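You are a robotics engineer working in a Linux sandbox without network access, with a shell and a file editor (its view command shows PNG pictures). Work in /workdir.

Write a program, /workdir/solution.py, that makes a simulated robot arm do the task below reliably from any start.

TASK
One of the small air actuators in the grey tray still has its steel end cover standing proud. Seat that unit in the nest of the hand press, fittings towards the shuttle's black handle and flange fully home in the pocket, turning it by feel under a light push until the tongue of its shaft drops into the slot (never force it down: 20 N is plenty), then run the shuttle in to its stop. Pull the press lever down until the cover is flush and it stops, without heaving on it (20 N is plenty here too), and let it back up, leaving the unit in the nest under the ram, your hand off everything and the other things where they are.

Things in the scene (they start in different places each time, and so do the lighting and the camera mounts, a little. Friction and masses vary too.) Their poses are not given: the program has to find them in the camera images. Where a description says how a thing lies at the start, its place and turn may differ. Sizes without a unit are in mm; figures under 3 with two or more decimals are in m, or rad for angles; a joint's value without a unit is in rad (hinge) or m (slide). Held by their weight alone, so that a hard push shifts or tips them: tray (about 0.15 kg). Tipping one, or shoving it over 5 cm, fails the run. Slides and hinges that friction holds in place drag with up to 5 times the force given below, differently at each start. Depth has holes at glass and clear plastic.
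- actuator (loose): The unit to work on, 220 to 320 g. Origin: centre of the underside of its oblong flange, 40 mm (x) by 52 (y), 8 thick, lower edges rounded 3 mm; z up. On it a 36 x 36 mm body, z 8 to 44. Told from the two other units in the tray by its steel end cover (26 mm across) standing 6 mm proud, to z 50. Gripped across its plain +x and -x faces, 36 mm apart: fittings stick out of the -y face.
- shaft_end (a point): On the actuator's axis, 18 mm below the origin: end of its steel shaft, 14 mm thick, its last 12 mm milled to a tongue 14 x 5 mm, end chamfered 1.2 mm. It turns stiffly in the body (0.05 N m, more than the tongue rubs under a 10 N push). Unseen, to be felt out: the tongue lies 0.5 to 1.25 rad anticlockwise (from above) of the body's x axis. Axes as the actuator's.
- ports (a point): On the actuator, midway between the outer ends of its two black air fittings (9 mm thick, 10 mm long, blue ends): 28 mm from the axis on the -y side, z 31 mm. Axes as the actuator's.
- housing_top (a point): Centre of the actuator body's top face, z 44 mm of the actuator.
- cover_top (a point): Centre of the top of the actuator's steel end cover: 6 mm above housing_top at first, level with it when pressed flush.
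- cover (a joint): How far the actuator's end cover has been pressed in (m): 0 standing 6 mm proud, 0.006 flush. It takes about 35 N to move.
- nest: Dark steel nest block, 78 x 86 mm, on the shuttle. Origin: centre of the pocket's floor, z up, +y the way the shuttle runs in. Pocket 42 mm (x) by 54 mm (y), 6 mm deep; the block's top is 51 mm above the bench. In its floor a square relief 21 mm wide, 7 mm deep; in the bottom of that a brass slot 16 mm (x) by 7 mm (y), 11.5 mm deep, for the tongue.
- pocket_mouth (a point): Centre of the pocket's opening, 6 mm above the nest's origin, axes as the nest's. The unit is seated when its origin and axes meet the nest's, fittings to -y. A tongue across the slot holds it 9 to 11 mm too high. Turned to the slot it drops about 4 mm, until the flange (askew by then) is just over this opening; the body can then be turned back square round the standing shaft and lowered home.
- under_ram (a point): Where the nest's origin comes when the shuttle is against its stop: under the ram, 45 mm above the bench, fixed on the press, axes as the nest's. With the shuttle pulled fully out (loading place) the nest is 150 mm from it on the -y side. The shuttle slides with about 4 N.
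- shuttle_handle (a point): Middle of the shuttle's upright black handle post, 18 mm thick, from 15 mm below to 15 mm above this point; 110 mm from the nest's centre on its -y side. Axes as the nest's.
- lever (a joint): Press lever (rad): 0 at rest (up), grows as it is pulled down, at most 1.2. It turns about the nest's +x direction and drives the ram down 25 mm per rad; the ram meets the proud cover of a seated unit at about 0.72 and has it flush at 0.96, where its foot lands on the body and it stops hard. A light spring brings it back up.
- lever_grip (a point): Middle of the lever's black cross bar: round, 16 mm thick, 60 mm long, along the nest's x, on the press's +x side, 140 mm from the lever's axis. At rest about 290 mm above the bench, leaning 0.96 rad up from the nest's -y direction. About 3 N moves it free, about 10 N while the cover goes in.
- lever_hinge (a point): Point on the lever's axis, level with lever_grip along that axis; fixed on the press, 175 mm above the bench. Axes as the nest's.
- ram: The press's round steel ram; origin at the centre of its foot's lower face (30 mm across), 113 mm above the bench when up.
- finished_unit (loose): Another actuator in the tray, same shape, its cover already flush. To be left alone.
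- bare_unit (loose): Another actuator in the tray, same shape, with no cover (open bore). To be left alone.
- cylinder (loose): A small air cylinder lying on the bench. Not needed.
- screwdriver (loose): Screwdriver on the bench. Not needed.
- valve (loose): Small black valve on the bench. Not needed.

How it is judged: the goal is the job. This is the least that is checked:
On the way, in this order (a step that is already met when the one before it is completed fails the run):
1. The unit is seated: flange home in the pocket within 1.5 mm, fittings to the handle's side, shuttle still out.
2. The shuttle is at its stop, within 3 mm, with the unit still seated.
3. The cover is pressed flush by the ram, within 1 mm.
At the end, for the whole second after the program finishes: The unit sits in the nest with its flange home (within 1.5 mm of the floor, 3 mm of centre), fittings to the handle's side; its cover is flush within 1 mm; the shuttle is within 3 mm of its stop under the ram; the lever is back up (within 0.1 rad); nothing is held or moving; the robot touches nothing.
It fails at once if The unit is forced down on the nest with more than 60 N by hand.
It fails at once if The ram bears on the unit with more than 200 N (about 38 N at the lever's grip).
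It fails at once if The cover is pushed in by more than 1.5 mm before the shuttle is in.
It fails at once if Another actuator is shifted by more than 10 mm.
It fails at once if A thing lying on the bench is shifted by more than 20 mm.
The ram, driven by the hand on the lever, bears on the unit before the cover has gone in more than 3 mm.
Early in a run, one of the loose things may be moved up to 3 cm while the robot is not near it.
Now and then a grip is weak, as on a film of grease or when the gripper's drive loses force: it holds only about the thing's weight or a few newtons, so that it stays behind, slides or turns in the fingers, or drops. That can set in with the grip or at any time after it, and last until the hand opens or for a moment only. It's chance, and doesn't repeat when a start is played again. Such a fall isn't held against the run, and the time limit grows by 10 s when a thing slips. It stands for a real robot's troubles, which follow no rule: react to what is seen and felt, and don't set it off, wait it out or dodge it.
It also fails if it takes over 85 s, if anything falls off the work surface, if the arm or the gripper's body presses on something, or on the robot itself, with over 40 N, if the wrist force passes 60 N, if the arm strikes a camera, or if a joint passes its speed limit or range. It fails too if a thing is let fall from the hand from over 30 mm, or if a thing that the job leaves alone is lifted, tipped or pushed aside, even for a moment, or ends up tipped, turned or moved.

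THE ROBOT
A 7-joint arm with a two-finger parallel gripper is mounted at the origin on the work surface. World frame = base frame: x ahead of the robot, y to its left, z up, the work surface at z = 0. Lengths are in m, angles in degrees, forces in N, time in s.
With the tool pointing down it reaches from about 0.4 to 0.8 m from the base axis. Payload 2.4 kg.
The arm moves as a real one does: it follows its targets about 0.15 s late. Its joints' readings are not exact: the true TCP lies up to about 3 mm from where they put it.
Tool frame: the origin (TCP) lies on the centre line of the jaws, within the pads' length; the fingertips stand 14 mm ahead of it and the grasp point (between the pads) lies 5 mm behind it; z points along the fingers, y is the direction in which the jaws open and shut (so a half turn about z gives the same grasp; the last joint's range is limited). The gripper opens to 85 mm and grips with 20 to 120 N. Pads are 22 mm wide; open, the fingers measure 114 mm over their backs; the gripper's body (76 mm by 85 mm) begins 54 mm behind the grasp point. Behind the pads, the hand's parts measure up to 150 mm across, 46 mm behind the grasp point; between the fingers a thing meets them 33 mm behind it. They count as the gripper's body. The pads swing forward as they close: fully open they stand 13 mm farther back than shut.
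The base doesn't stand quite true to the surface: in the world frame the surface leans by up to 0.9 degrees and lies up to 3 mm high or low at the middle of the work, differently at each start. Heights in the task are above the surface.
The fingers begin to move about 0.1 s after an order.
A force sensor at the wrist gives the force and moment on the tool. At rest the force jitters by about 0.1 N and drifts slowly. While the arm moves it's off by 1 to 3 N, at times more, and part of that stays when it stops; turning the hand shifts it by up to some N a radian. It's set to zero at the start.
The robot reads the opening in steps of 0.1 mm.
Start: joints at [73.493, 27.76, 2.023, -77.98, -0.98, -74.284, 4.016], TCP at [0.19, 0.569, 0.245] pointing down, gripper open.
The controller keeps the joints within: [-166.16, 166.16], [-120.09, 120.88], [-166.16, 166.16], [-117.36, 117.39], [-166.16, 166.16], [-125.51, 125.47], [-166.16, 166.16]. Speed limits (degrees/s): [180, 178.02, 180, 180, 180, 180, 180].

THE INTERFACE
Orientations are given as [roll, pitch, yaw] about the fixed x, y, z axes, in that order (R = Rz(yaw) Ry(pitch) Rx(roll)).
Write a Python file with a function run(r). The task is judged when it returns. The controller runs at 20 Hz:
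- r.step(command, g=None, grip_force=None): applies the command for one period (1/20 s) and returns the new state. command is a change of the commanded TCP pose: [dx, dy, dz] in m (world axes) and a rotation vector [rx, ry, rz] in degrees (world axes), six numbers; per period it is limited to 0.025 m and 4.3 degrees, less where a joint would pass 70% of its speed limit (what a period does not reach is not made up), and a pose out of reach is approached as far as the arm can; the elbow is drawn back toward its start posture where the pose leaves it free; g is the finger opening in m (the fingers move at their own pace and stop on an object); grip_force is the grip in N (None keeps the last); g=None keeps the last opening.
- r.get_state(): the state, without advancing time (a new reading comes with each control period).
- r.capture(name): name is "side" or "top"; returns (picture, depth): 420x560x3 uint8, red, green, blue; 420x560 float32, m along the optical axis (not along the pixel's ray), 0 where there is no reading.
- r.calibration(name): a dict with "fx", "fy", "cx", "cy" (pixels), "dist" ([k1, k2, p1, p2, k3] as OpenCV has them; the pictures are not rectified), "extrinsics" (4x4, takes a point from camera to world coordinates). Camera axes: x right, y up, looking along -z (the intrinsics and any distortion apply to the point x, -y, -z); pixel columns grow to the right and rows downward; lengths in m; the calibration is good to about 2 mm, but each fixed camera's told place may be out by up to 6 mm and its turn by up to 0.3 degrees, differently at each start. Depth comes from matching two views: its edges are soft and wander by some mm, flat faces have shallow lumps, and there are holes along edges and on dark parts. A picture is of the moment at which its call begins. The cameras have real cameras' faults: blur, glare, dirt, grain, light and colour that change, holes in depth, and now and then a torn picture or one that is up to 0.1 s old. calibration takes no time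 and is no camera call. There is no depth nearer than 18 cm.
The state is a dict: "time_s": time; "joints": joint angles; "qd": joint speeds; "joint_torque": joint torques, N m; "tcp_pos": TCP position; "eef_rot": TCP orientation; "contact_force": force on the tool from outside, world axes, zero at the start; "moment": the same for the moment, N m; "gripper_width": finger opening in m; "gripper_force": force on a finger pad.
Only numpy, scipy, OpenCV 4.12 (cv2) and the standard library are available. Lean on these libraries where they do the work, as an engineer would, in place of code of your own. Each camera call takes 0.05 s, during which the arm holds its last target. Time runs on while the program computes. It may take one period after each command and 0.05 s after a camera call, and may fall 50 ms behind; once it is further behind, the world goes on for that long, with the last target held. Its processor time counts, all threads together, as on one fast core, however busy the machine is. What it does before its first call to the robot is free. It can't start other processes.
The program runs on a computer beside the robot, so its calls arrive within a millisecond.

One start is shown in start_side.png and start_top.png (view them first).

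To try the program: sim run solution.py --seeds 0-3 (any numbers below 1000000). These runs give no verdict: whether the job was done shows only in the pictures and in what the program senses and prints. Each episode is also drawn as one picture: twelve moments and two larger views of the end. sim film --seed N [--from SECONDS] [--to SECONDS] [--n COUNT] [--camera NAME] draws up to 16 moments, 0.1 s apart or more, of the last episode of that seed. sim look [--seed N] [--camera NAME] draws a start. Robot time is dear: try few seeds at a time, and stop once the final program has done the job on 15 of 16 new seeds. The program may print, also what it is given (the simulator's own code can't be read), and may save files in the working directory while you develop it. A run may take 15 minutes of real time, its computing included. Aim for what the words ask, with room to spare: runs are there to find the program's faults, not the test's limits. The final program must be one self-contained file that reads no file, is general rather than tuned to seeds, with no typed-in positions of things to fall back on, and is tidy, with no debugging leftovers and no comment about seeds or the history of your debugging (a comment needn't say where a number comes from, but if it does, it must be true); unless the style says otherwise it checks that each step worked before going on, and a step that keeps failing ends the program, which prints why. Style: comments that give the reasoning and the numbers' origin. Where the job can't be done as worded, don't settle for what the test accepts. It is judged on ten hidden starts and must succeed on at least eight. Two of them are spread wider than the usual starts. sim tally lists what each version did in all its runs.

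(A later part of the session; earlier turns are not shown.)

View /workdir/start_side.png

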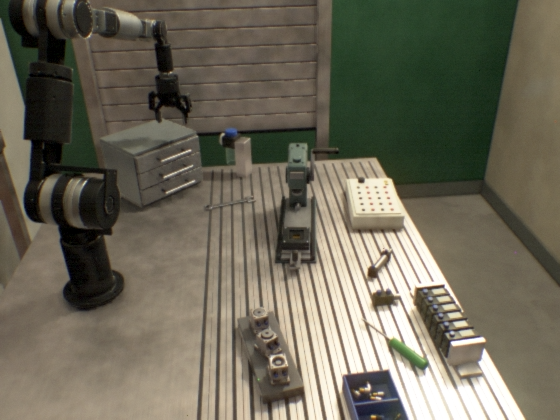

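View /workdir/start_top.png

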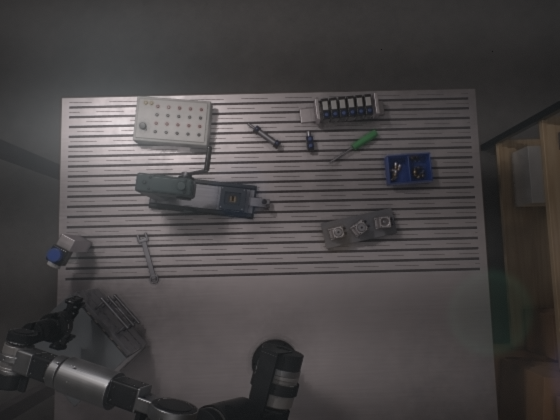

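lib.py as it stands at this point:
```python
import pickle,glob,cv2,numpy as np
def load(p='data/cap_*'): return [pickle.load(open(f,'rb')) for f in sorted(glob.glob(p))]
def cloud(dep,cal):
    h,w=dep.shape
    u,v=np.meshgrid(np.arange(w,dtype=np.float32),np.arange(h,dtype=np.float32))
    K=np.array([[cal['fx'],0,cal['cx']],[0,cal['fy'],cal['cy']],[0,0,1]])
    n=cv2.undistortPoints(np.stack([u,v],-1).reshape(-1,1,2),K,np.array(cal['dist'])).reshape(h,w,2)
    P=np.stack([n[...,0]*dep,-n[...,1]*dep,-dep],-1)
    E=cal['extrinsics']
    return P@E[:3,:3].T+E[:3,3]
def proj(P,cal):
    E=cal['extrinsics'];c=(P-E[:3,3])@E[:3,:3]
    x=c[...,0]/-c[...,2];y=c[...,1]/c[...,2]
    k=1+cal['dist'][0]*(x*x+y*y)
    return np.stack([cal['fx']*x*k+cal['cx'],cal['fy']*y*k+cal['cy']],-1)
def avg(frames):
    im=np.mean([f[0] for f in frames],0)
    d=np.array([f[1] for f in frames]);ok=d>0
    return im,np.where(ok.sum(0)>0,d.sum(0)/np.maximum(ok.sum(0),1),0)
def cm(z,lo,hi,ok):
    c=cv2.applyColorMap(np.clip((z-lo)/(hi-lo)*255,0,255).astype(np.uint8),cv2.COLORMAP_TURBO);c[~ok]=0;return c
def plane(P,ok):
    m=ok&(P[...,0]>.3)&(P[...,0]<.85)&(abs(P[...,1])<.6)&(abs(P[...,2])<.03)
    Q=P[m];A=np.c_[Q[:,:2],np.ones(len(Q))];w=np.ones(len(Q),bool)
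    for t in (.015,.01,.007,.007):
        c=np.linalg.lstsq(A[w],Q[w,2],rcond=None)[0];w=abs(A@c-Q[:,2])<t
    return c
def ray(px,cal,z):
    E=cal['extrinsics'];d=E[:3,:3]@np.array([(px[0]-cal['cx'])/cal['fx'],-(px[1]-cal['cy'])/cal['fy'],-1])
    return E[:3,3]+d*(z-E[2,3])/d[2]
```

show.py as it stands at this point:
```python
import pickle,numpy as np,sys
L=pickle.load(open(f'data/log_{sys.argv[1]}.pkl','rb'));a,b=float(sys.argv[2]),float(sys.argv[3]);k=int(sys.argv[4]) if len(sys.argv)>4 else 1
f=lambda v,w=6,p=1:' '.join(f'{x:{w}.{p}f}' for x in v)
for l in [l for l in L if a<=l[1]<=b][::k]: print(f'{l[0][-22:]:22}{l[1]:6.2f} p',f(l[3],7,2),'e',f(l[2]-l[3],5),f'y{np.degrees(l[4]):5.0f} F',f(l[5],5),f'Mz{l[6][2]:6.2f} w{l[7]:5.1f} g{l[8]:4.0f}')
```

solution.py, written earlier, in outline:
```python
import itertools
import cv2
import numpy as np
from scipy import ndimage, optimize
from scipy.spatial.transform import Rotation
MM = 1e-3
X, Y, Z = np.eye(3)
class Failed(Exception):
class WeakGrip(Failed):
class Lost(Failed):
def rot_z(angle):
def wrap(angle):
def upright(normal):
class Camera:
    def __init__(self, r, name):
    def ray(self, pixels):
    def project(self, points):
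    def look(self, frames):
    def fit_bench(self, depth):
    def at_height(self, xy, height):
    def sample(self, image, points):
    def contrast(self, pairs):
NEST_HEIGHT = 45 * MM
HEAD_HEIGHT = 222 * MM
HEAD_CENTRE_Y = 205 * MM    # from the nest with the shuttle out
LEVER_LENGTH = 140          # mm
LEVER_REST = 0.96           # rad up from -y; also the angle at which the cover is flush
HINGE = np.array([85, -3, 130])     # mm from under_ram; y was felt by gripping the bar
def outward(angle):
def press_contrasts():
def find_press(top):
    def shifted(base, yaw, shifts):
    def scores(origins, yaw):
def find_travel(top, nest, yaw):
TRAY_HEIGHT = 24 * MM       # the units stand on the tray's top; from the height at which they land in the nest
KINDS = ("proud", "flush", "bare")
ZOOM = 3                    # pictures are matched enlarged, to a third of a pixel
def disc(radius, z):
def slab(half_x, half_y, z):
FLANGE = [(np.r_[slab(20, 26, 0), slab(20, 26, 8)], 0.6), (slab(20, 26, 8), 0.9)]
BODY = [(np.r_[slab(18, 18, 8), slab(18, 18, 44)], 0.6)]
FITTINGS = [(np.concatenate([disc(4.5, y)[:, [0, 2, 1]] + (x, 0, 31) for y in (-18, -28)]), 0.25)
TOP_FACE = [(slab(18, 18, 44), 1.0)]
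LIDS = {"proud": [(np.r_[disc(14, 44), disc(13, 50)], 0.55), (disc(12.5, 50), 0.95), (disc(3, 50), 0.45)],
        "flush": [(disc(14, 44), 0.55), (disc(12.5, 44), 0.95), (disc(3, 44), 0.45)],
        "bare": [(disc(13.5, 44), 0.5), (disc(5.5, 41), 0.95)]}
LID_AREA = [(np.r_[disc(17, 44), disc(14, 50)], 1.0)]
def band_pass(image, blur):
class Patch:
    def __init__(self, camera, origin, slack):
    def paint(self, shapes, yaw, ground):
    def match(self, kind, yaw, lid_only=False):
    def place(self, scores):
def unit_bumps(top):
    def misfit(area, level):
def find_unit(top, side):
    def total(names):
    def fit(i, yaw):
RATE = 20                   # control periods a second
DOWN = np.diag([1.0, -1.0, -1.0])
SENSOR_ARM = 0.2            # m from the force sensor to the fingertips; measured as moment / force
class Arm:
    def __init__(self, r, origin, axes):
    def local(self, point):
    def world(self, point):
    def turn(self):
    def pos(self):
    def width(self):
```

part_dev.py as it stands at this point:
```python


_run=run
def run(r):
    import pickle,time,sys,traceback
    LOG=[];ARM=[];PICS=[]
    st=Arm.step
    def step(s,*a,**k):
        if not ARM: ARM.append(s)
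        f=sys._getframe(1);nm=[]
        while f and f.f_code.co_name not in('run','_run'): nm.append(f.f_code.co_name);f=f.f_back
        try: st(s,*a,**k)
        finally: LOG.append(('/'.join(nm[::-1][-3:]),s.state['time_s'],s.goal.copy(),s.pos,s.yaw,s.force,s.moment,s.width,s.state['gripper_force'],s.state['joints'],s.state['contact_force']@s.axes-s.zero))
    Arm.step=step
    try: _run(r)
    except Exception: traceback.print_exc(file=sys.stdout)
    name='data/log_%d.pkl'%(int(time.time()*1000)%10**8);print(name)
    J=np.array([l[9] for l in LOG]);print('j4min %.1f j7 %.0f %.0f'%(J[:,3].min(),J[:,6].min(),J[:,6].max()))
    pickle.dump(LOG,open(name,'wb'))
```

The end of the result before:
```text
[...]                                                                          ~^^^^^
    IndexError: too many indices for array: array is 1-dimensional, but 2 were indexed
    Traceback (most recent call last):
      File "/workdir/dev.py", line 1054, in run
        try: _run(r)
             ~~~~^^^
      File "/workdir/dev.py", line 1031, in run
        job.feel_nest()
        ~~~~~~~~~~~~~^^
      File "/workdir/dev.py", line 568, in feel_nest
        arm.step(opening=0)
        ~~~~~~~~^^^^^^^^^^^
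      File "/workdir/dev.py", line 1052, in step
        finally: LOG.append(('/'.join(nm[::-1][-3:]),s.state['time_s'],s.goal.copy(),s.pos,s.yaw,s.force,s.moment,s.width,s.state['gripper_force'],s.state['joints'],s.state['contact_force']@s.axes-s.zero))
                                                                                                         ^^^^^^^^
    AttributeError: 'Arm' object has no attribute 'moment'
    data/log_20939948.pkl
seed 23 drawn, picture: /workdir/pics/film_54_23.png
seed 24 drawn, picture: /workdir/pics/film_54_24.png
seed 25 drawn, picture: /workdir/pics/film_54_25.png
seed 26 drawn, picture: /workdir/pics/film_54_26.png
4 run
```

```bash
cd /workdir; sed -i 's/s.force,s.moment,/s.force,s.wrench[3:],/; s/,s.state\[.contact_force.\]@s.axes-s.zero))/,s.wrench[:3]))/' part_dev.py
cat > tv2.py <<'E'
from lib import *
import solution as V,time
cv2.setNumThreads(1)
class R:
    def __init__(s,d): s.d=d;s.i=0
    def calibration(s,n): return s.d[n+'_cal']
    def capture(s,n): s.i+=1;return s.d[n][s.i%len(s.d[n])]
for i,d in enumerate(load()):
    r=R(d);top,side=V.Camera(r,'top'),V.Camera(r,'side');top.look(6);side.look(6);t=time.process_time()
    n,yaw=V.find_press(top);t1=time.process_time();o,uy,b=V.find_unit(top,side)
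    print(i,n.round(4),round(yaw,4),V.find_travel(top,n,yaw),o.round(3),round(np.degrees(uy)),'%.2f %.2f'%(t1-t,time.process_time()-t1), V.Patch(side,b,1).match('proud',uy,True).max().round(2))
E
OMP_NUM_THREADS=1 python3 tv2.py
cat solution.py part_dev.py > dev.py; sim run dev.py --seeds 17-20 | grep -v drawn
```

```text
0 [0.4982 0.1808 0.0467] -0.2042 142.0 [ 0.464 -0.139  0.023] -27 0.22 0.36 0.85
1 [0.5053 0.0323 0.0453] -0.1849 134.0 [ 0.546 -0.339  0.025] -12 0.18 0.38 0.89
2 [0.5042 0.1304 0.0443] 0.0475 147.0 [ 0.513 -0.303  0.024] 12 0.18 0.36 0.91
3 [0.6217 0.0736 0.0445] 0.2087 133.0 [ 0.539 -0.31   0.023] -6 0.18 0.38 0.88
4 [0.531  0.1538 0.0466] -0.1736 140.5 [ 0.521 -0.17   0.022] -18 0.18 0.37 0.72
5 [0.4805 0.003  0.0449] -0.0829 147.5 [ 0.494 -0.399  0.019] -33 0.18 0.41 0.93
6 [0.471  0.1489 0.0453] -0.042 143.5 [ 0.585 -0.161  0.024] 9 0.18 0.37 0.78
7 [0.4517 0.1566 0.0453] 0.1239 151.5 [ 0.543 -0.23   0.024] -21 0.18 0.38 0.88
8 [0.5887 0.0364 0.0459] -0.1112 138.5 [ 0.504 -0.238  0.021] 9 0.18 0.38 0.86
9 [0.6106 0.1028 0.0439] 0.1315 147.5 [ 0.534 -0.268  0.026] 0 0.18 0.40 0.91
10 [0.5307 0.0919 0.046 ] -0.167 148.5 [ 0.436 -0.436  0.022] -12 0.18 0.47 0.92
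11 [0.5263 0.0568 0.0446] -0.204 150.0 [ 0.405 -0.171  0.025] 9 0.21 0.44 0.77
12 [0.4819 0.2133 0.048 ] -0.1901 145.5 [ 0.444 -0.25   0.02 ] 0 0.20 0.43 0.86
13 [0.4683 0.0385 0.0443] 0.165 134.5 [ 0.384 -0.404  0.026] -45 0.22 0.47 0.93
14 [0.4628 0.1585 0.0462] -0.1029 142.5 [ 0.448 -0.184  0.024] 9 0.21 0.44 0.88
15 [0.5562 0.1432 0.0445] -0.1374 149.5 [ 0.424 -0.424  0.024] -3 0.21 0.36 0.91
16 [ 0.5671 -0.0369  0.0454] -0.0704 150.5 [ 0.393 -0.316  0.027] 24 0.14 0.33 0.83
17 [0.515  0.0462 0.0451] -0.1797 141.5 [ 0.513 -0.168  0.022] -21 0.15 0.32 0.72
18 [0.4424 0.0122 0.0435] -0.1733 146.0 [ 0.37  -0.406  0.019] -3 0.14 0.35 0.89
19 [0.5076 0.1111 0.0465] -0.0478 138.5 [ 0.373 -0.231  0.021] -18 0.20 0.40 0.89
20 [0.5096 0.1267 0.0428] 0.0114 140.0 [ 0.41  -0.131  0.025] -12 0.17 0.35 0.71
21 [0.5388 0.1667 0.0445] 0.0817 134.0 [ 0.494 -0.055  0.024] 3 0.13 0.34 0.86
22 [0.488  0.085  0.0438] -0.1642 142.5 [ 0.548 -0.118  0.025] 3 0.17 0.33 0.77
23 [0.5156 0.1967 0.0445] -0.168 141.0 [ 0.591 -0.104  0.024] 9 0.17 0.38 0.85
24 [0.6152 0.0387 0.0446] 0.0871 139.0 [ 0.489 -0.286  0.025] -48 0.16 0.39 0.84
25 [0.4771 0.1356 0.0454] -0.045 151.5 [ 0.5   -0.287  0.026] 39 0.19 0.42 0.85
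26 [0.4535 0.1943 0.0469] 0.0037 147.0 [ 0.409 -0.178  0.02 ] -12 0.20 0.43 0.9
27 [0.4391 0.1222 0.0445] -0.0647 135.5 [ 0.507 -0.141  0.023] -30 0.21 0.44 0.72
28 [0.4811 0.0596 0.0446] -0.1879 149.0 [ 0.469 -0.338  0.023] 39 0.20 0.45 0.84
29 [0.5768 0.0278 0.0445] -0.0962 141.0 [ 0.513 -0.419  0.03 ] 18 0.20 0.45 0.95
30 [0.5113 0.0985 0.0448] -0.0158 141.0 [ 0.433 -0.366  0.019] -3 0.20 0.45 0.85
31 [0.4426 0.1972 0.0425] 0.0458 146.0 [ 0.525 -0.205  0.025] -6 0.20 0.43 0.77
32 [0.4473 0.1247 0.0447] -0.0586 138.5 [ 0.538 -0.223  0.023] -3 0.20 0.33 0.95
33 [0.5802 0.1006 0.0442] -0.0939 141.0 [ 0.521 -0.281  0.026] -27 0.14 0.27 0.94
34 [0.494  0.0792 0.0451] 0.0776 146.0 [ 0.397 -0.3    0.024] 33 0.13 0.29 0.79
35 [0.5747 0.0021 0.045 ] 0.2005 151.0 [ 0.52  -0.274  0.021] -3 0.14 0.32 0.88
seed 17: ran (55.73 s, 0.28 s of it while the program computed)
  peaks (forces smoothed over 0.04 s; joint_speed as a share of its limit): {'wrist_N': 19.39, 'joint_speed': 0.42}
  printed:
     11.4 s  nest felt, 11.7 mm from where it was seen
     14.4 s  unit found, 373 mm from the nest
     17.5 s  unit lifted, 3.2 N
     28.8 s  tongue dropped 3.5 mm, -69 degrees round
     36.4 s  unit seated, its cover 50.0 mm over the pocket's floor
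     41.9 s  shuttle at its stop after 137.2 mm (138.5 by the camera)
     53.1 s  lever stopped at 0.98 rad under 17 N
     54.4 s  done: the cover is flush and the lever is back up
    data/log_21082796.pkl
    j4min -111.2 j7 -110 21
seed 18: ran (54.56 s, 0.31 s of it while the program computed)
  peaks (forces smoothed over 0.04 s; joint_speed as a share of its limit): {'wrist_N': 21.41, 'joint_speed': 0.42}
  printed:
     11.4 s  nest felt, 6.0 mm from where it was seen
     14.6 s  unit found, 430 mm from the nest
     17.8 s  unit lifted, 2.6 N
     29.7 s  tongue dropped 4.6 mm, -74 degrees round
     36.9 s  unit seated, its cover 50.0 mm over the pocket's floor
     42.1 s  shuttle at its stop after 144.2 mm (146.0 by the camera)
     52.0 s  lever stopped at 0.97 rad under 20 N
     53.3 s  done: the cover is flush and the lever is back up
    data/log_21079545.pkl
    j4min -115.3 j7 -142 19
seed 19: ran (55.69 s, 0.29 s of it while the program computed)
  peaks (forces smoothed over 0.04 s; joint_speed as a share of its limit): {'wrist_N': 20.06, 'joint_speed': 0.42}
  printed:
     11.2 s  nest felt, 9.3 mm from where it was seen
     13.8 s  unit found, 223 mm from the nest
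     16.6 s  the grip has gone weak; setting it down to grip it again
     19.9 s  unit lifted, 2.8 N
     30.6 s  tongue dropped 4.6 mm, -63 degrees round
     37.5 s  unit seated, its cover 50.0 mm over the pocket's floor
     42.7 s  shuttle at its stop after 140.1 mm (141.5 by the camera)
     53.1 s  lever stopped at 0.97 rad under 17 N
     54.4 s  done: the cover is flush and the lever is back up
    data/log_21089143.pkl
    j4min -106.6 j7 -91 22
seed 20: ran (76.63 s, 0.48 s of it while the program computed)
  peaks (forces smoothed over 0.04 s; joint_speed as a share of its limit): {'wrist_N': 20.55, 'joint_speed': 0.49}
  printed:
     10.2 s  nest felt, 5.1 mm from where it was seen
     13.0 s  unit found, 271 mm from the nest
     16.3 s  unit lifted, 3.1 N
     28.0 s  the tongue does not drop into the slot; taking the unit back to the tray to start again
     36.5 s  unit found, 272 mm from the nest
     39.5 s  unit lifted, 3.1 N
     51.5 s  tongue dropped 4.6 mm, -89 degrees round
     58.9 s  unit seated, its cover 50.0 mm over the pocket's floor
     64.0 s  shuttle at its stop after 136.7 mm (139.5 by the camera)
     74.0 s  lever stopped at 0.97 rad under 19 N
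     75.3 s  done: the cover is flush and the lever is back up
    data/log_21129788.pkl
    j4min -116.3 j7 -100 25
4 run
```

```bash
cd /workdir; python3 show.py 21129788 19.5 28 3; echo;python3 show.py 21129788 43.5 52 4; echo 17; python3 show.py 21082796 22 31 4; echo 19;  python3 show.py 21089143 16.2 17 2
```

```text
seat/find_relief/touch 19.54 p    1.44    4.01   42.17 e   0.5   0.6  -1.0 y   90 F  -0.0  -0.0   0.2 Mz -0.02 w 34.9 g  81
seat/find_relief/touch 19.69 p    1.44    4.01   40.68 e   0.5   0.6  -1.0 y   90 F  -0.0   0.0  -0.1 Mz -0.01 w 34.9 g  81
seat/find_relief/touch 19.84 p    1.46    4.00   39.25 e   0.5   0.6  -1.1 y   90 F  -0.8   0.1   4.6 Mz  0.00 w 34.9 g  81
seat/find_relief/touch 19.99 p    1.53    3.99   39.06 e   0.4   0.6   1.2 y   90 F  -2.1   0.2   8.3 Mz  0.02 w 34.9 g  82
seat/find_relief/touch 20.14 p    1.58    4.00   39.16 e   0.3   0.6   2.0 y   90 F  -0.9   0.1   4.7 Mz -0.00 w 34.9 g  82
seat/find_relief/wait  20.29 p    1.34    4.02   39.59 e   0.6   0.5   1.5 y   90 F  -0.1   0.0   0.0 Mz  0.00 w 34.9 g  81
seat/find_relief/touch 20.44 p    1.33    4.04   40.04 e   0.6   1.5   1.0 y   90 F   0.0   0.0   0.2 Mz  0.00 w 34.9 g  81
seat/find_relief/touch 20.59 p    1.19    4.39   40.19 e   0.7   2.7   0.9 y   90 F   0.0   0.1  -0.1 Mz  0.01 w 34.9 g  81
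seat/find_relief/touch 20.74 p    0.84    5.42   40.17 e   1.1   3.1   0.9 y   90 F   0.0  -0.0  -0.1 Mz -0.02 w 34.9 g  81
seat/find_relief/touch 20.89 p    0.96    7.20   40.56 e   1.0   2.9   0.5 y   90 F  -0.3  -1.1  -0.0 Mz  0.01 w 34.9 g  81
seat/find_relief/touch 21.04 p    1.41    9.05   41.03 e   0.5   2.5   0.0 y   90 F  -0.2  -1.1   0.2 Mz -0.01 w 34.9 g  79
seat/find_relief/touch 21.19 p    1.59   10.56   41.27 e   0.3  -1.8  -0.2 y   90 F  -0.0  -1.1   0.1 Mz -0.00 w 34.9 g  78
seat/find_relief/touch 21.34 p    1.81    9.75   41.26 e   0.1  -2.3  -0.2 y   90 F  -0.1   0.1  -0.0 Mz  0.00 w 34.9 g  78
seat/find_relief/touch 21.49 p    1.71    7.74   40.90 e   0.2  -1.8   0.2 y   90 F  -0.1   0.1  -0.2 Mz -0.01 w 34.9 g  78
seat/find_relief/touch 21.64 p    1.67    5.77   40.47 e   0.2  -1.4   0.6 y   90 F   0.1   0.4   1.1 Mz  0.01 w 34.9 g  78
seat/find_relief/touch 21.79 p    1.43    3.90   40.43 e   0.5  -1.0   0.6 y   90 F   0.1   0.4   1.4 Mz -0.00 w 34.9 g  78
seat/find_relief/touch 21.94 p    1.41    2.96   40.58 e   0.5   1.4   0.5 y   90 F  -0.0   0.8   1.2 Mz -0.00 w 34.9 g  78
seat/turn_in/move      22.09 p    1.42    3.07   40.57 e   0.5   3.2  -0.3 y   90 F  -0.1   0.2   1.4 Mz -0.01 w 34.9 g  78
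rn_in/turn_freely/wait 22.24 p    1.35    4.41   40.51 e   0.6   2.4  -0.5 y   90 F   0.0  -0.2   1.1 Mz -0.00 w 34.9 g  78
seat/turn_in/rest      22.39 p    1.29    5.15   40.27 e   0.6   1.6  -0.2 y   90 F  -0.0  -0.8   5.8 Mz -0.02 w 34.9 g  78
seat/turn_in/rest      22.54 p    1.37    5.72   40.12 e   0.6   1.0   0.0 y   90 F  -1.1  -0.8   7.1 Mz -0.00 w 34.9 g  79
seat/turn_in/rest      22.69 p    1.39    6.15   40.00 e   0.5   0.6   0.4 y   90 F  -1.4  -0.7   7.3 Mz -0.01 w 34.9 g  79
seat/turn_in           22.84 p    1.40    6.29   39.98 e   0.6   0.5   0.6 y   89 F  -1.3  -0.9   6.6 Mz -0.02 w 34.9 g  79
seat/turn_in           22.99 p    1.55    7.30   39.90 e   0.5  -0.5   0.7 y   86 F  -0.6  -1.0   5.0 Mz -0.03 w 34.9 g  79
seat/turn_in           23.14 p    1.87    7.07   39.95 e   0.3  -0.3   0.6 y   83 F   0.1   0.3   2.9 Mz  0.01 w 34.9 g  79
seat/turn_in           23.29 p    2.05    6.89   39.93 e   0.2  -0.2   0.4 y   80 F   0.2   0.1   3.7 Mz  0.00 w 34.9 g  79
seat/turn_in           23.44 p    2.25    6.85   39.88 e   0.2  -0.2   0.4 y   77 F   0.1   0.1   4.4 Mz  0.01 w 34.9 g  79
seat/turn_in           23.59 p    2.44    6.84   39.86 e   0.1  -0.2   0.4 y   74 F   0.3   0.1   4.8 Mz -0.00 w 34.9 g  79
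seat/turn_in           23.74 p    2.60    6.84   39.85 e   0.0  -0.2   0.4 y   71 F   0.4   0.1   4.3 Mz  0.02 w 34.9 g  79
seat/turn_in           23.89 p    2.74    6.83   39.82 e   0.0  -0.2   0.3 y   68 F   0.4   0.2   4.6 Mz  0.00 w 34.9 g  79
seat/turn_in           24.04 p    2.87    6.80   39.80 e  -0.0  -0.2   0.3 y   65 F   0.4   0.3   4.4 Mz  0.01 w 34.9 g  79
seat/turn_in           24.19 p    3.00    6.77   39.77 e  -0.1  -0.3   0.3 y   62 F   0.5   0.1   4.5 Mz  0.01 w 34.9 g  79
seat/turn_in           24.34 p    3.11    6.73   39.73 e  -0.1  -0.3   0.3 y   59 F   0.6   0.3   4.5 Mz  0.02 w 34.9 g  79
seat/turn_in           24.49 p    3.21    6.69   39.68 e  -0.1  -0.3   0.3 y   56 F   0.6   0.3   4.6 Mz  0.02 w 34.9 g  79
seat/turn_in           24.64 p    3.29    6.65   39.61 e  -0.1  -0.3   0.4 y   53 F   0.6   0.4   4.1 Mz  0.02 w 34.9 g  79
seat/turn_in           24.79 p    3.34    6.61   39.53 e  -0.0  -0.4   0.4 y   50 F   0.5   0.5   4.2 Mz  0.02 w 34.9 g  79
seat/turn_in           24.94 p    3.37    6.58   39.41 e   0.0  -0.4   0.4 y   47 F   0.5   0.6   3.9 Mz  0.03 w 34.9 g  79
seat/turn_in           25.09 p    3.35    6.58   39.21 e   0.1  -0.5   0.5 y   44 F   0.1   1.8   1.6 Mz  0.01 w 34.9 g  79
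seat/turn_in           25.24 p    3.31    6.68   38.88 e   0.3  -0.7   0.5 y   41 F   0.7   1.1   2.5 Mz  0.03 w 34.9 g  79
seat/turn_in           25.39 p    3.49    6.50   38.72 e   0.1  -0.6   0.4 y   38 F   1.0   0.9   2.5 Mz  0.04 w 34.9 g  79
seat/turn_in           25.54 p    3.67    6.31   38.56 e   0.0  -0.5   0.4 y   35 F   1.4   0.8   2.3 Mz  0.03 w 34.9 g  79
seat/turn_in           25.69 p    3.38    5.87   37.97 e   0.4  -0.1   0.6 y   32 F   1.5  -0.1   0.0 Mz  0.03 w 34.9 g  77
seat/turn_in           25.84 p    3.33    5.74   37.57 e   0.5  -0.1   0.6 y   29 F   1.3   0.1  -0.1 Mz  0.05 w 34.9 g  77
seat/turn_in           25.99 p    3.22    5.90   37.30 e   0.7  -0.4   0.6 y   26 F  -0.1   0.7   3.0 Mz  0.07 w 34.9 g  77
seat/turn_in           26.14 p    3.29    5.75   37.12 e   0.6  -0.3   0.6 y   23 F   0.0   0.2   3.4 Mz  0.09 w 34.9 g  77
seat/turn_in           26.29 p    3.45    5.55   37.08 e   0.5  -0.2   0.5 y   20 F  -0.2   0.1   4.9 Mz  0.14 w 34.9 g  77
seat/turn_in           26.44 p    3.54    5.47   37.08 e   0.5  -0.3   0.5 y   17 F  -0.4   0.1   4.9 Mz  0.13 w 34.9 g  77
seat/turn_in           26.59 p    3.57    5.39   37.07 e   0.5  -0.3   0.5 y   14 F  -0.5   0.2   5.1 Mz  0.15 w 34.9 g  77
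seat/turn_in           26.74 p    3.58    5.29   37.07 e   0.5  -0.3   0.6 y   11 F  -0.5   0.3   4.9 Mz  0.12 w 34.9 g  77
seat/turn_in           26.89 p    3.59    5.20   37.07 e   0.5  -0.3   0.6 y    8 F  -0.5   0.3   5.1 Mz  0.15 w 34.9 g  77
seat/turn_in           27.04 p    3.58    5.10   37.07 e   0.5  -0.3   0.6 y    5 F  -0.6   0.4   4.8 Mz  0.14 w 34.9 g  77
seat/turn_in           27.19 p    3.57    5.01   37.06 e   0.5  -0.4   0.6 y    2 F  -0.6   0.6   5.0 Mz  0.14 w 34.9 g  77
seat/turn_in           27.34 p    3.58    4.92   37.05 e   0.5  -0.4   0.6 y   -1 F  -0.7   0.6   5.1 Mz  0.15 w 34.9 g  77
seat/turn_in           27.49 p    3.59    4.84   37.05 e   0.5  -0.4   0.6 y   -4 F  -0.6   0.5   5.1 Mz  0.15 w 34.9 g  77
seat/turn_in           27.64 p    3.58    4.75   37.04 e   0.5  -0.4   0.6 y   -7 F  -0.5   0.6   4.8 Mz  0.15 w 34.9 g  77
seat/turn_in           27.79 p    3.59    4.66   37.05 e   0.5  -0.5   0.6 y  -10 F  -0.5   0.6   5.1 Mz  0.16 w 34.9 g  77
seat/turn_in           27.94 p    3.58    4.57   37.04 e   0.5  -0.5   0.6 y  -13 F  -0.5   0.6   4.9 Mz  0.16 w 34.9 g  77

seat/find_relief/move  43.53 p    0.98    3.89   39.16 e   0.9   0.7   2.1 y   90 F   0.0  -0.0   0.3 Mz  0.01 w 35.2 g  69
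seat/find_relief/touch 43.73 p    0.66    3.76   39.52 e   1.3   1.3   1.3 y   90 F  -0.0  -0.0   0.2 Mz  0.00 w 35.2 g  69
seat/find_relief/touch 43.93 p    1.09    4.95   40.05 e   0.8   2.1   0.7 y   90 F  -0.1   0.0   0.1 Mz  0.02 w 35.2 g  69
seat/find_relief/touch 44.13 p    1.22    6.31   40.56 e   0.7  -1.1   0.2 y   90 F   0.2  -3.9  -0.5 Mz -0.01 w 35.2 g  69
seat/find_relief/touch 44.33 p    1.32    5.96   40.58 e   0.6  -2.0   0.2 y   90 F   0.0   0.0   0.1 Mz  0.01 w 35.2 g  69
seat/find_relief/touch 44.53 p    2.03    4.15   40.79 e  -0.1  -2.2   0.0 y   90 F   0.0   0.1   0.3 Mz  0.01 w 35.2 g  69
seat/find_relief/touch 44.73 p    1.60    1.08   40.53 e   0.3  -1.1   0.3 y   90 F  -0.0   0.0   0.1 Mz -0.00 w 35.2 g  69
seat/find_relief/touch 44.93 p    1.53   -1.10   40.46 e   0.4  -0.9   0.3 y   90 F  -0.1   1.5   0.5 Mz  0.02 w 35.2 g  69
seat/turn_in/move      45.13 p    1.54   -1.20   40.47 e   0.4   2.0   0.1 y   90 F  -0.2   2.4   0.2 Mz  0.00 w 35.2 g  69
rn_in/turn_freely/wait 45.33 p    1.07    0.31   40.24 e   0.9   2.2  -0.4 y   90 F  -0.1   0.0   0.5 Mz  0.01 w 35.2 g  69
seat/turn_in/rest      45.53 p    0.77    1.31   39.34 e   1.1   1.2   0.2 y   90 F  -0.1  -0.0   0.2 Mz  0.00 w 35.2 g  69
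seat/turn_in/rest      45.73 p    1.27    1.73   39.06 e   0.6   0.8  -0.1 y   90 F  -0.6  -0.3   2.7 Mz -0.01 w 35.2 g  69
seat/turn_in           45.93 p    1.52    1.88   38.94 e   0.4   0.7  -0.1 y   90 F  -1.3  -0.8   6.2 Mz  0.01 w 35.2 g  70
seat/turn_in           46.13 p    1.86    1.90   38.92 e  -0.1   0.7   0.1 y   86 F  -0.6  -0.2   6.6 Mz  0.03 w 35.2 g  70
seat/turn_in           46.33 p    1.88    1.95   38.91 e  -0.2   0.6   0.3 y   82 F  -0.0  -0.1   6.5 Mz  0.01 w 35.2 g  70
seat/turn_in           46.53 p    1.83    2.07   38.94 e  -0.3   0.5   0.4 y   78 F  -0.2  -0.2   5.8 Mz  0.01 w 35.2 g  70
seat/turn_in           46.73 p    1.79    2.17   38.96 e  -0.4   0.5   0.5 y   74 F   0.1   0.0   4.8 Mz  0.02 w 35.2 g  70
seat/turn_in           46.93 p    1.63    2.23   38.97 e  -0.4   0.4   0.4 y   70 F   0.1   0.0   4.9 Mz  0.02 w 35.2 g  70
seat/turn_in           47.13 p    1.50    2.28   38.96 e  -0.4   0.5   0.5 y   66 F  -0.0   0.0   4.9 Mz  0.02 w 35.2 g  70
seat/turn_in           47.33 p    1.35    2.33   38.96 e  -0.4   0.5   0.5 y   62 F   0.0  -0.0   4.7 Mz  0.03 w 35.2 g  70
seat/turn_in           47.53 p    1.23    2.39   38.94 e  -0.4   0.5   0.4 y   58 F   0.0   0.0   4.9 Mz  0.03 w 35.2 g  70
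seat/turn_in           47.73 p    1.12    2.45   38.93 e  -0.4   0.5   0.5 y   54 F   0.1  -0.1   5.3 Mz  0.02 w 35.2 g  70
seat/turn_in           47.93 p    0.98    2.53   38.92 e  -0.4   0.5   0.5 y   50 F   0.1   0.0   4.8 Mz  0.01 w 35.2 g  70
seat/turn_in           48.13 p    0.87    2.61   38.89 e  -0.3   0.5   0.5 y   46 F   0.2  -0.0   4.4 Mz  0.02 w 35.2 g  70
seat/turn_in           48.33 p    0.77    2.69   38.85 e  -0.4   0.5   0.4 y   42 F   0.2  -0.1   5.0 Mz  0.03 w 35.2 g  70
seat/turn_in           48.53 p    0.68    2.79   38.80 e  -0.3   0.5   0.5 y   38 F   0.0  -0.0   5.1 Mz  0.05 w 35.2 g  70
seat/turn_in           48.73 p    0.57    2.89   38.75 e  -0.3   0.6   0.5 y   34 F   0.1  -0.0   4.0 Mz  0.05 w 35.2 g  70
seat/turn_in           48.93 p    0.49    2.97   38.66 e  -0.3   0.6   0.5 y   30 F   0.2  -0.3   4.5 Mz  0.05 w 35.2 g  70
seat/turn_in           49.13 p    0.57    2.93   38.61 e  -0.5   0.8   0.4 y   26 F   0.5  -0.6   4.0 Mz  0.07 w 35.2 g  70
seat/turn_in           49.33 p    0.52    3.00   38.53 e  -0.5   0.8   0.4 y   22 F   0.7  -0.6   4.1 Mz  0.06 w 35.2 g  70
seat/turn_in           49.53 p    0.45    3.12   38.41 e  -0.4   0.8   0.4 y   18 F   0.6  -0.6   4.2 Mz  0.07 w 35.2 g  70
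seat/turn_in           49.73 p    0.07    3.79   38.02 e  -0.1   0.3   0.6 y   14 F   0.3   0.9   2.1 Mz  0.06 w 35.2 g  69
seat/turn_in           49.93 p   -0.09    4.00   37.66 e   0.0   0.2   0.7 y   10 F   0.3   0.8   1.4 Mz  0.08 w 35.2 g  69
seat/turn_in           50.13 p   -0.50    4.14   37.02 e   0.4   0.2   0.7 y    6 F   0.2   0.7   0.2 Mz  0.07 w 35.2 g  69
seat/turn_in           50.33 p   -0.74    4.04   36.43 e   0.6   0.5   0.7 y    2 F   0.2   0.2   0.3 Mz  0.07 w 35.2 g  69
seat/turn_in/rest      50.53 p   -0.91    3.92   35.97 e   0.8   0.6   0.6 y    1 F   0.1   0.1   0.2 Mz  0.08 w 35.2 g  69
seat/turn_in/rest      50.73 p   -0.05    4.52   35.54 e  -0.0   0.0   0.4 y    1 F   0.1   0.0   0.2 Mz  0.09 w 35.2 g  69
seat/turn_in/rest      50.93 p   -0.44    4.17   35.26 e   0.3   0.4   0.1 y    1 F   0.1  -0.1   0.1 Mz  0.08 w 35.2 g  69
seat/turn_in/rest      51.13 p   -0.48    3.96   34.82 e   0.4   0.6  -0.0 y    1 F   0.1   0.0   0.0 Mz  0.10 w 35.2 g  69
seat/turn_in/rest      51.33 p   -0.52    3.94   34.25 e   0.4   0.6  -0.0 y    1 F   0.1   0.0   1.4 Mz  0.09 w 35.2 g  69
at/turn_in/turn_freely 51.53 p   -0.44    3.95   34.17 e   0.3   0.5   1.0 y    4 F  -1.3   0.3   5.7 Mz  0.06 w 35.2 g  70
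at/turn_in/turn_freely 51.73 p   -0.59    4.15   34.34 e   0.5  -0.1   0.8 y   16 F   0.1   1.1  -0.1 Mz  0.06 w 35.2 g  69
at/turn_in/turn_freely 51.93 p   -0.67    3.91   34.41 e   0.8  -0.2   0.8 y   28 F   0.1   1.3  -1.4 Mz  0.00 w 35.2 g  69
17
seat/find_relief/touch 22.02 p    7.41   -8.36   39.49 e   0.6   1.3   0.6 y   90 F  -0.0  -0.1  -0.1 Mz -0.01 w 35.1 g  70
seat/find_relief/touch 22.23 p    8.07   -7.22   40.12 e  -0.1   2.2  -0.1 y   90 F   0.0   0.0  -0.1 Mz -0.01 w 35.1 g  70
seat/find_relief/touch 22.43 p    8.17   -5.02   40.58 e  -0.2  -1.5  -0.5 y   90 F  -0.1  -1.2   0.3 Mz  0.00 w 35.1 g  70
seat/find_relief/touch 22.62 p    8.29   -5.14   40.62 e  -0.3  -2.7  -0.6 y   90 F   0.1  -0.1   0.3 Mz  0.01 w 35.1 g  70
seat/find_relief/touch 22.82 p    8.60   -7.22   40.74 e  -0.6  -2.6  -0.7 y   90 F   0.1  -0.0   0.4 Mz  0.02 w 35.1 g  70
seat/find_relief/touch 23.02 p    8.22   -9.54   40.46 e  -0.2  -2.3  -0.4 y   90 F  -0.0  -0.1   0.1 Mz  0.01 w 35.1 g  70
seat/find_relief/touch 23.23 p    8.13  -11.46   40.37 e  -0.1  -2.4  -0.3 y   90 F   0.1  -0.0   0.4 Mz  0.01 w 35.1 g  70
seat/find_relief/touch 23.43 p    8.14  -12.60   40.38 e  -0.1   1.4  -0.3 y   90 F   0.1   1.2   0.3 Mz  0.01 w 35.1 g  70
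seat/turn_in/move      23.62 p    7.80  -11.32   40.38 e   0.2   2.6  -1.3 y   90 F   0.1  -0.2   0.1 Mz  0.02 w 35.1 g  70
rn_in/turn_freely/wait 23.82 p    7.67   -9.29   39.74 e   0.3   0.6  -0.7 y   90 F   0.1   0.1   0.2 Mz  0.00 w 35.1 g  70
seat/turn_in/rest      24.02 p    8.03   -8.95   39.32 e  -0.0   0.2  -0.8 y   90 F   0.1  -0.0   0.2 Mz  0.01 w 35.1 g  70
seat/turn_in/rest      24.23 p    8.22   -8.94   38.80 e  -0.2   0.2  -0.9 y   90 F  -0.2   0.0   2.0 Mz  0.01 w 35.1 g  70
seat/turn_in/rest      24.43 p    8.37   -8.91   38.65 e  -0.4   0.2  -0.9 y   90 F  -0.8  -0.5   5.4 Mz  0.03 w 35.1 g  70
seat/turn_in           24.62 p    8.58   -8.13   38.56 e  -0.6  -0.6  -0.6 y   87 F  -0.3  -1.2   8.1 Mz -0.00 w 35.1 g  71
seat/turn_in           24.82 p    8.74   -7.51   38.58 e  -0.8  -1.2  -0.3 y   83 F  -0.3   0.4   7.6 Mz  0.01 w 35.1 g  71
seat/turn_in           25.02 p    8.78   -7.55   38.63 e  -0.8  -1.2  -0.1 y   79 F   0.0   0.1   5.3 Mz  0.03 w 35.1 g  71
seat/turn_in           25.23 p    8.63   -7.49   38.65 e  -0.7  -1.2  -0.1 y   75 F  -0.1   0.4   5.3 Mz  0.02 w 35.1 g  71
seat/turn_in           25.43 p    8.52   -7.44   38.65 e  -0.6  -1.3  -0.1 y   71 F  -0.2   0.4   5.2 Mz  0.03 w 35.1 g  71
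seat/turn_in           25.62 p    8.46   -7.42   38.64 e  -0.5  -1.3  -0.0 y   67 F  -0.3   0.4   5.1 Mz  0.02 w 35.1 g  70
seat/turn_in           25.82 p    8.42   -7.41   38.63 e  -0.5  -1.3  -0.0 y   63 F  -0.3   0.6   4.4 Mz  0.01 w 35.1 g  70
seat/turn_in           26.02 p    8.39   -7.39   38.59 e  -0.5  -1.3  -0.0 y   59 F  -0.4   0.5   5.0 Mz  0.03 w 35.1 g  70
seat/turn_in           26.23 p    8.37   -7.38   38.54 e  -0.5  -1.3  -0.0 y   55 F  -0.4   0.5   4.4 Mz  0.04 w 35.1 g  70
seat/turn_in           26.43 p    8.36   -7.35   38.48 e  -0.5  -1.3  -0.0 y   51 F  -0.4   0.6   4.6 Mz  0.04 w 35.1 g  70
seat/turn_in           26.62 p    8.33   -7.34   38.40 e  -0.5  -1.3   0.0 y   47 F  -0.4   0.6   4.8 Mz  0.04 w 35.1 g  70
seat/turn_in           26.82 p    8.30   -7.34   38.30 e  -0.4  -1.3   0.0 y   43 F  -0.4   0.4   4.4 Mz  0.04 w 35.1 g  70
seat/turn_in           27.02 p    8.15   -7.63   38.06 e  -0.3  -1.0   0.1 y   39 F  -0.1  -0.8   1.6 Mz  0.03 w 35.1 g  70
seat/turn_in           27.23 p    7.90   -7.92   37.55 e  -0.0  -0.7   0.2 y   35 F  -0.3  -0.7   1.1 Mz  0.03 w 35.1 g  70
seat/turn_in           27.43 p    7.63   -7.84   36.92 e   0.2  -0.8   0.3 y   31 F  -0.2  -0.4   0.2 Mz  0.03 w 35.1 g  70
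seat/turn_in           27.62 p    7.45   -7.86   36.37 e   0.4  -0.8   0.3 y   27 F  -0.2  -0.7   0.1 Mz  0.05 w 35.1 g  70
seat/turn_in           27.82 p    7.28   -8.17   35.83 e   0.6  -0.5   0.3 y   23 F  -0.2  -1.4   0.9 Mz  0.06 w 35.1 g  70
seat/turn_in/rest      28.02 p    7.15   -8.48   35.32 e   0.7  -0.2   0.2 y   21 F  -0.4  -1.6   0.2 Mz  0.06 w 35.1 g  70
seat/turn_in/rest      28.23 p    7.92   -8.31   35.01 e  -0.1  -0.4  -0.0 y   21 F  -0.6  -2.3   0.4 Mz  0.06 w 35.1 g  70
seat/turn_in/rest      28.43 p    8.42   -8.13   35.00 e  -0.6  -0.7  -0.5 y   21 F  -0.1  -1.8   0.9 Mz  0.07 w 35.1 g  70
seat/turn_in/rest      28.62 p    8.30   -8.21   34.76 e  -0.5  -0.7  -0.7 y   21 F   0.2  -1.2   0.9 Mz  0.07 w 35.1 g  70
seat/turn_in/rest      28.82 p    8.22   -8.24   34.57 e  -0.4  -0.7  -0.9 y   21 F  -0.5  -0.5   5.0 Mz  0.09 w 35.1 g  70
at/turn_in/turn_freely 29.02 p    7.85   -8.26   35.02 e   0.0  -0.7   0.5 y   33 F  -0.2  -0.1   0.6 Mz  0.06 w 35.1 g  70
at/turn_in/turn_freely 29.23 p    7.69   -8.14   35.54 e   0.2  -0.8   0.0 y   45 F  -0.1  -0.1   0.1 Mz  0.05 w 35.1 g  70
at/turn_in/turn_freely 29.43 p    7.69   -8.16   35.56 e   0.2  -0.8   0.0 y   57 F  -0.3   0.3   0.6 Mz -0.01 w 35.1 g  70
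at/turn_in/turn_freely 29.62 p    7.65   -8.13   35.55 e   0.3  -0.9   0.0 y   69 F  -0.4   0.4   0.6 Mz -0.03 w 35.1 g  70
at/turn_in/turn_freely 29.82 p    7.60   -8.12   35.54 e   0.4  -0.9   0.0 y   81 F  -0.5   0.5   0.2 Mz -0.05 w 35.1 g  70
rn_in/turn_freely/wait 30.02 p    7.56   -8.11   35.53 e   0.4  -0.9   0.0 y   90 F  -0.6   0.5   0.0 Mz -0.05 w 35.1 g  70
seat/lower_home/rest   30.23 p    7.54   -8.12   35.55 e   0.5  -0.9  -0.2 y   90 F  -0.7   0.4   0.2 Mz -0.03 w 35.1 g  70
seat/lower_home/rest   30.43 p    7.57   -8.78   35.65 e   0.4  -0.2  -1.4 y   90 F  -0.8   1.3   1.6 Mz -0.04 w 35.1 g  70
seat/lower_home/rest   30.62 p    8.18   -8.80   34.65 e  -0.2  -0.2  -1.3 y   90 F  -0.1   0.7   1.8 Mz -0.04 w 35.1 g  70
seat/lower_home/rest   30.82 p    8.26   -8.78   33.55 e  -0.3  -0.2  -1.1 y   90 F   0.2   0.6   1.6 Mz -0.05 w 35.1 g  70
19
pick/grip/fingers      16.24 p   34.30 -219.67    6.94 e  -0.1  -0.3  -0.8 y   79 F   0.5  -0.1  -2.7 Mz -0.00 w 35.1 g  71
seat/pick              16.34 p   34.21 -219.59    6.85 e  -0.0  -0.4   0.7 y   79 F  -0.4   0.0  -0.6 Mz -0.02 w 35.1 g  71
seat/pick              16.44 p   34.29 -219.55    7.44 e  -0.1  -0.4   3.1 y   79 F   0.2  -0.0  -3.2 Mz  0.02 w 35.1 g  71
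seat/pick              16.54 p   33.69 -219.51    9.70 e   0.5  -0.5   3.9 y   79 F   0.1   0.1  -3.2 Mz  0.01 w 35.1 g  71
pick/stop/wait         16.64 p   33.13 -219.51   12.57 e   0.3  -0.0  -1.4 y   79 F  -0.0   0.0  -3.1 Mz -0.01 w 35.4 g  52
pick/stop/wait         16.74 p   33.42 -219.36   13.59 e  -0.0  -0.2  -2.5 y   79 F  -0.1   0.0  -3.4 Mz -0.02 w 35.4 g  51
seat/pick/touch        16.84 p   34.24 -219.14   13.52 e  -0.8  -0.4  -3.1 y   79 F   0.1  -0.0  -3.0 Mz -0.00 w 35.4 g  51
seat/pick/touch        16.94 p   34.44 -219.13   12.95 e  -1.0  -0.4  -4.1 y   79 F   0.1   0.0  -2.7 Mz  0.00 w 35.4 g  51
```

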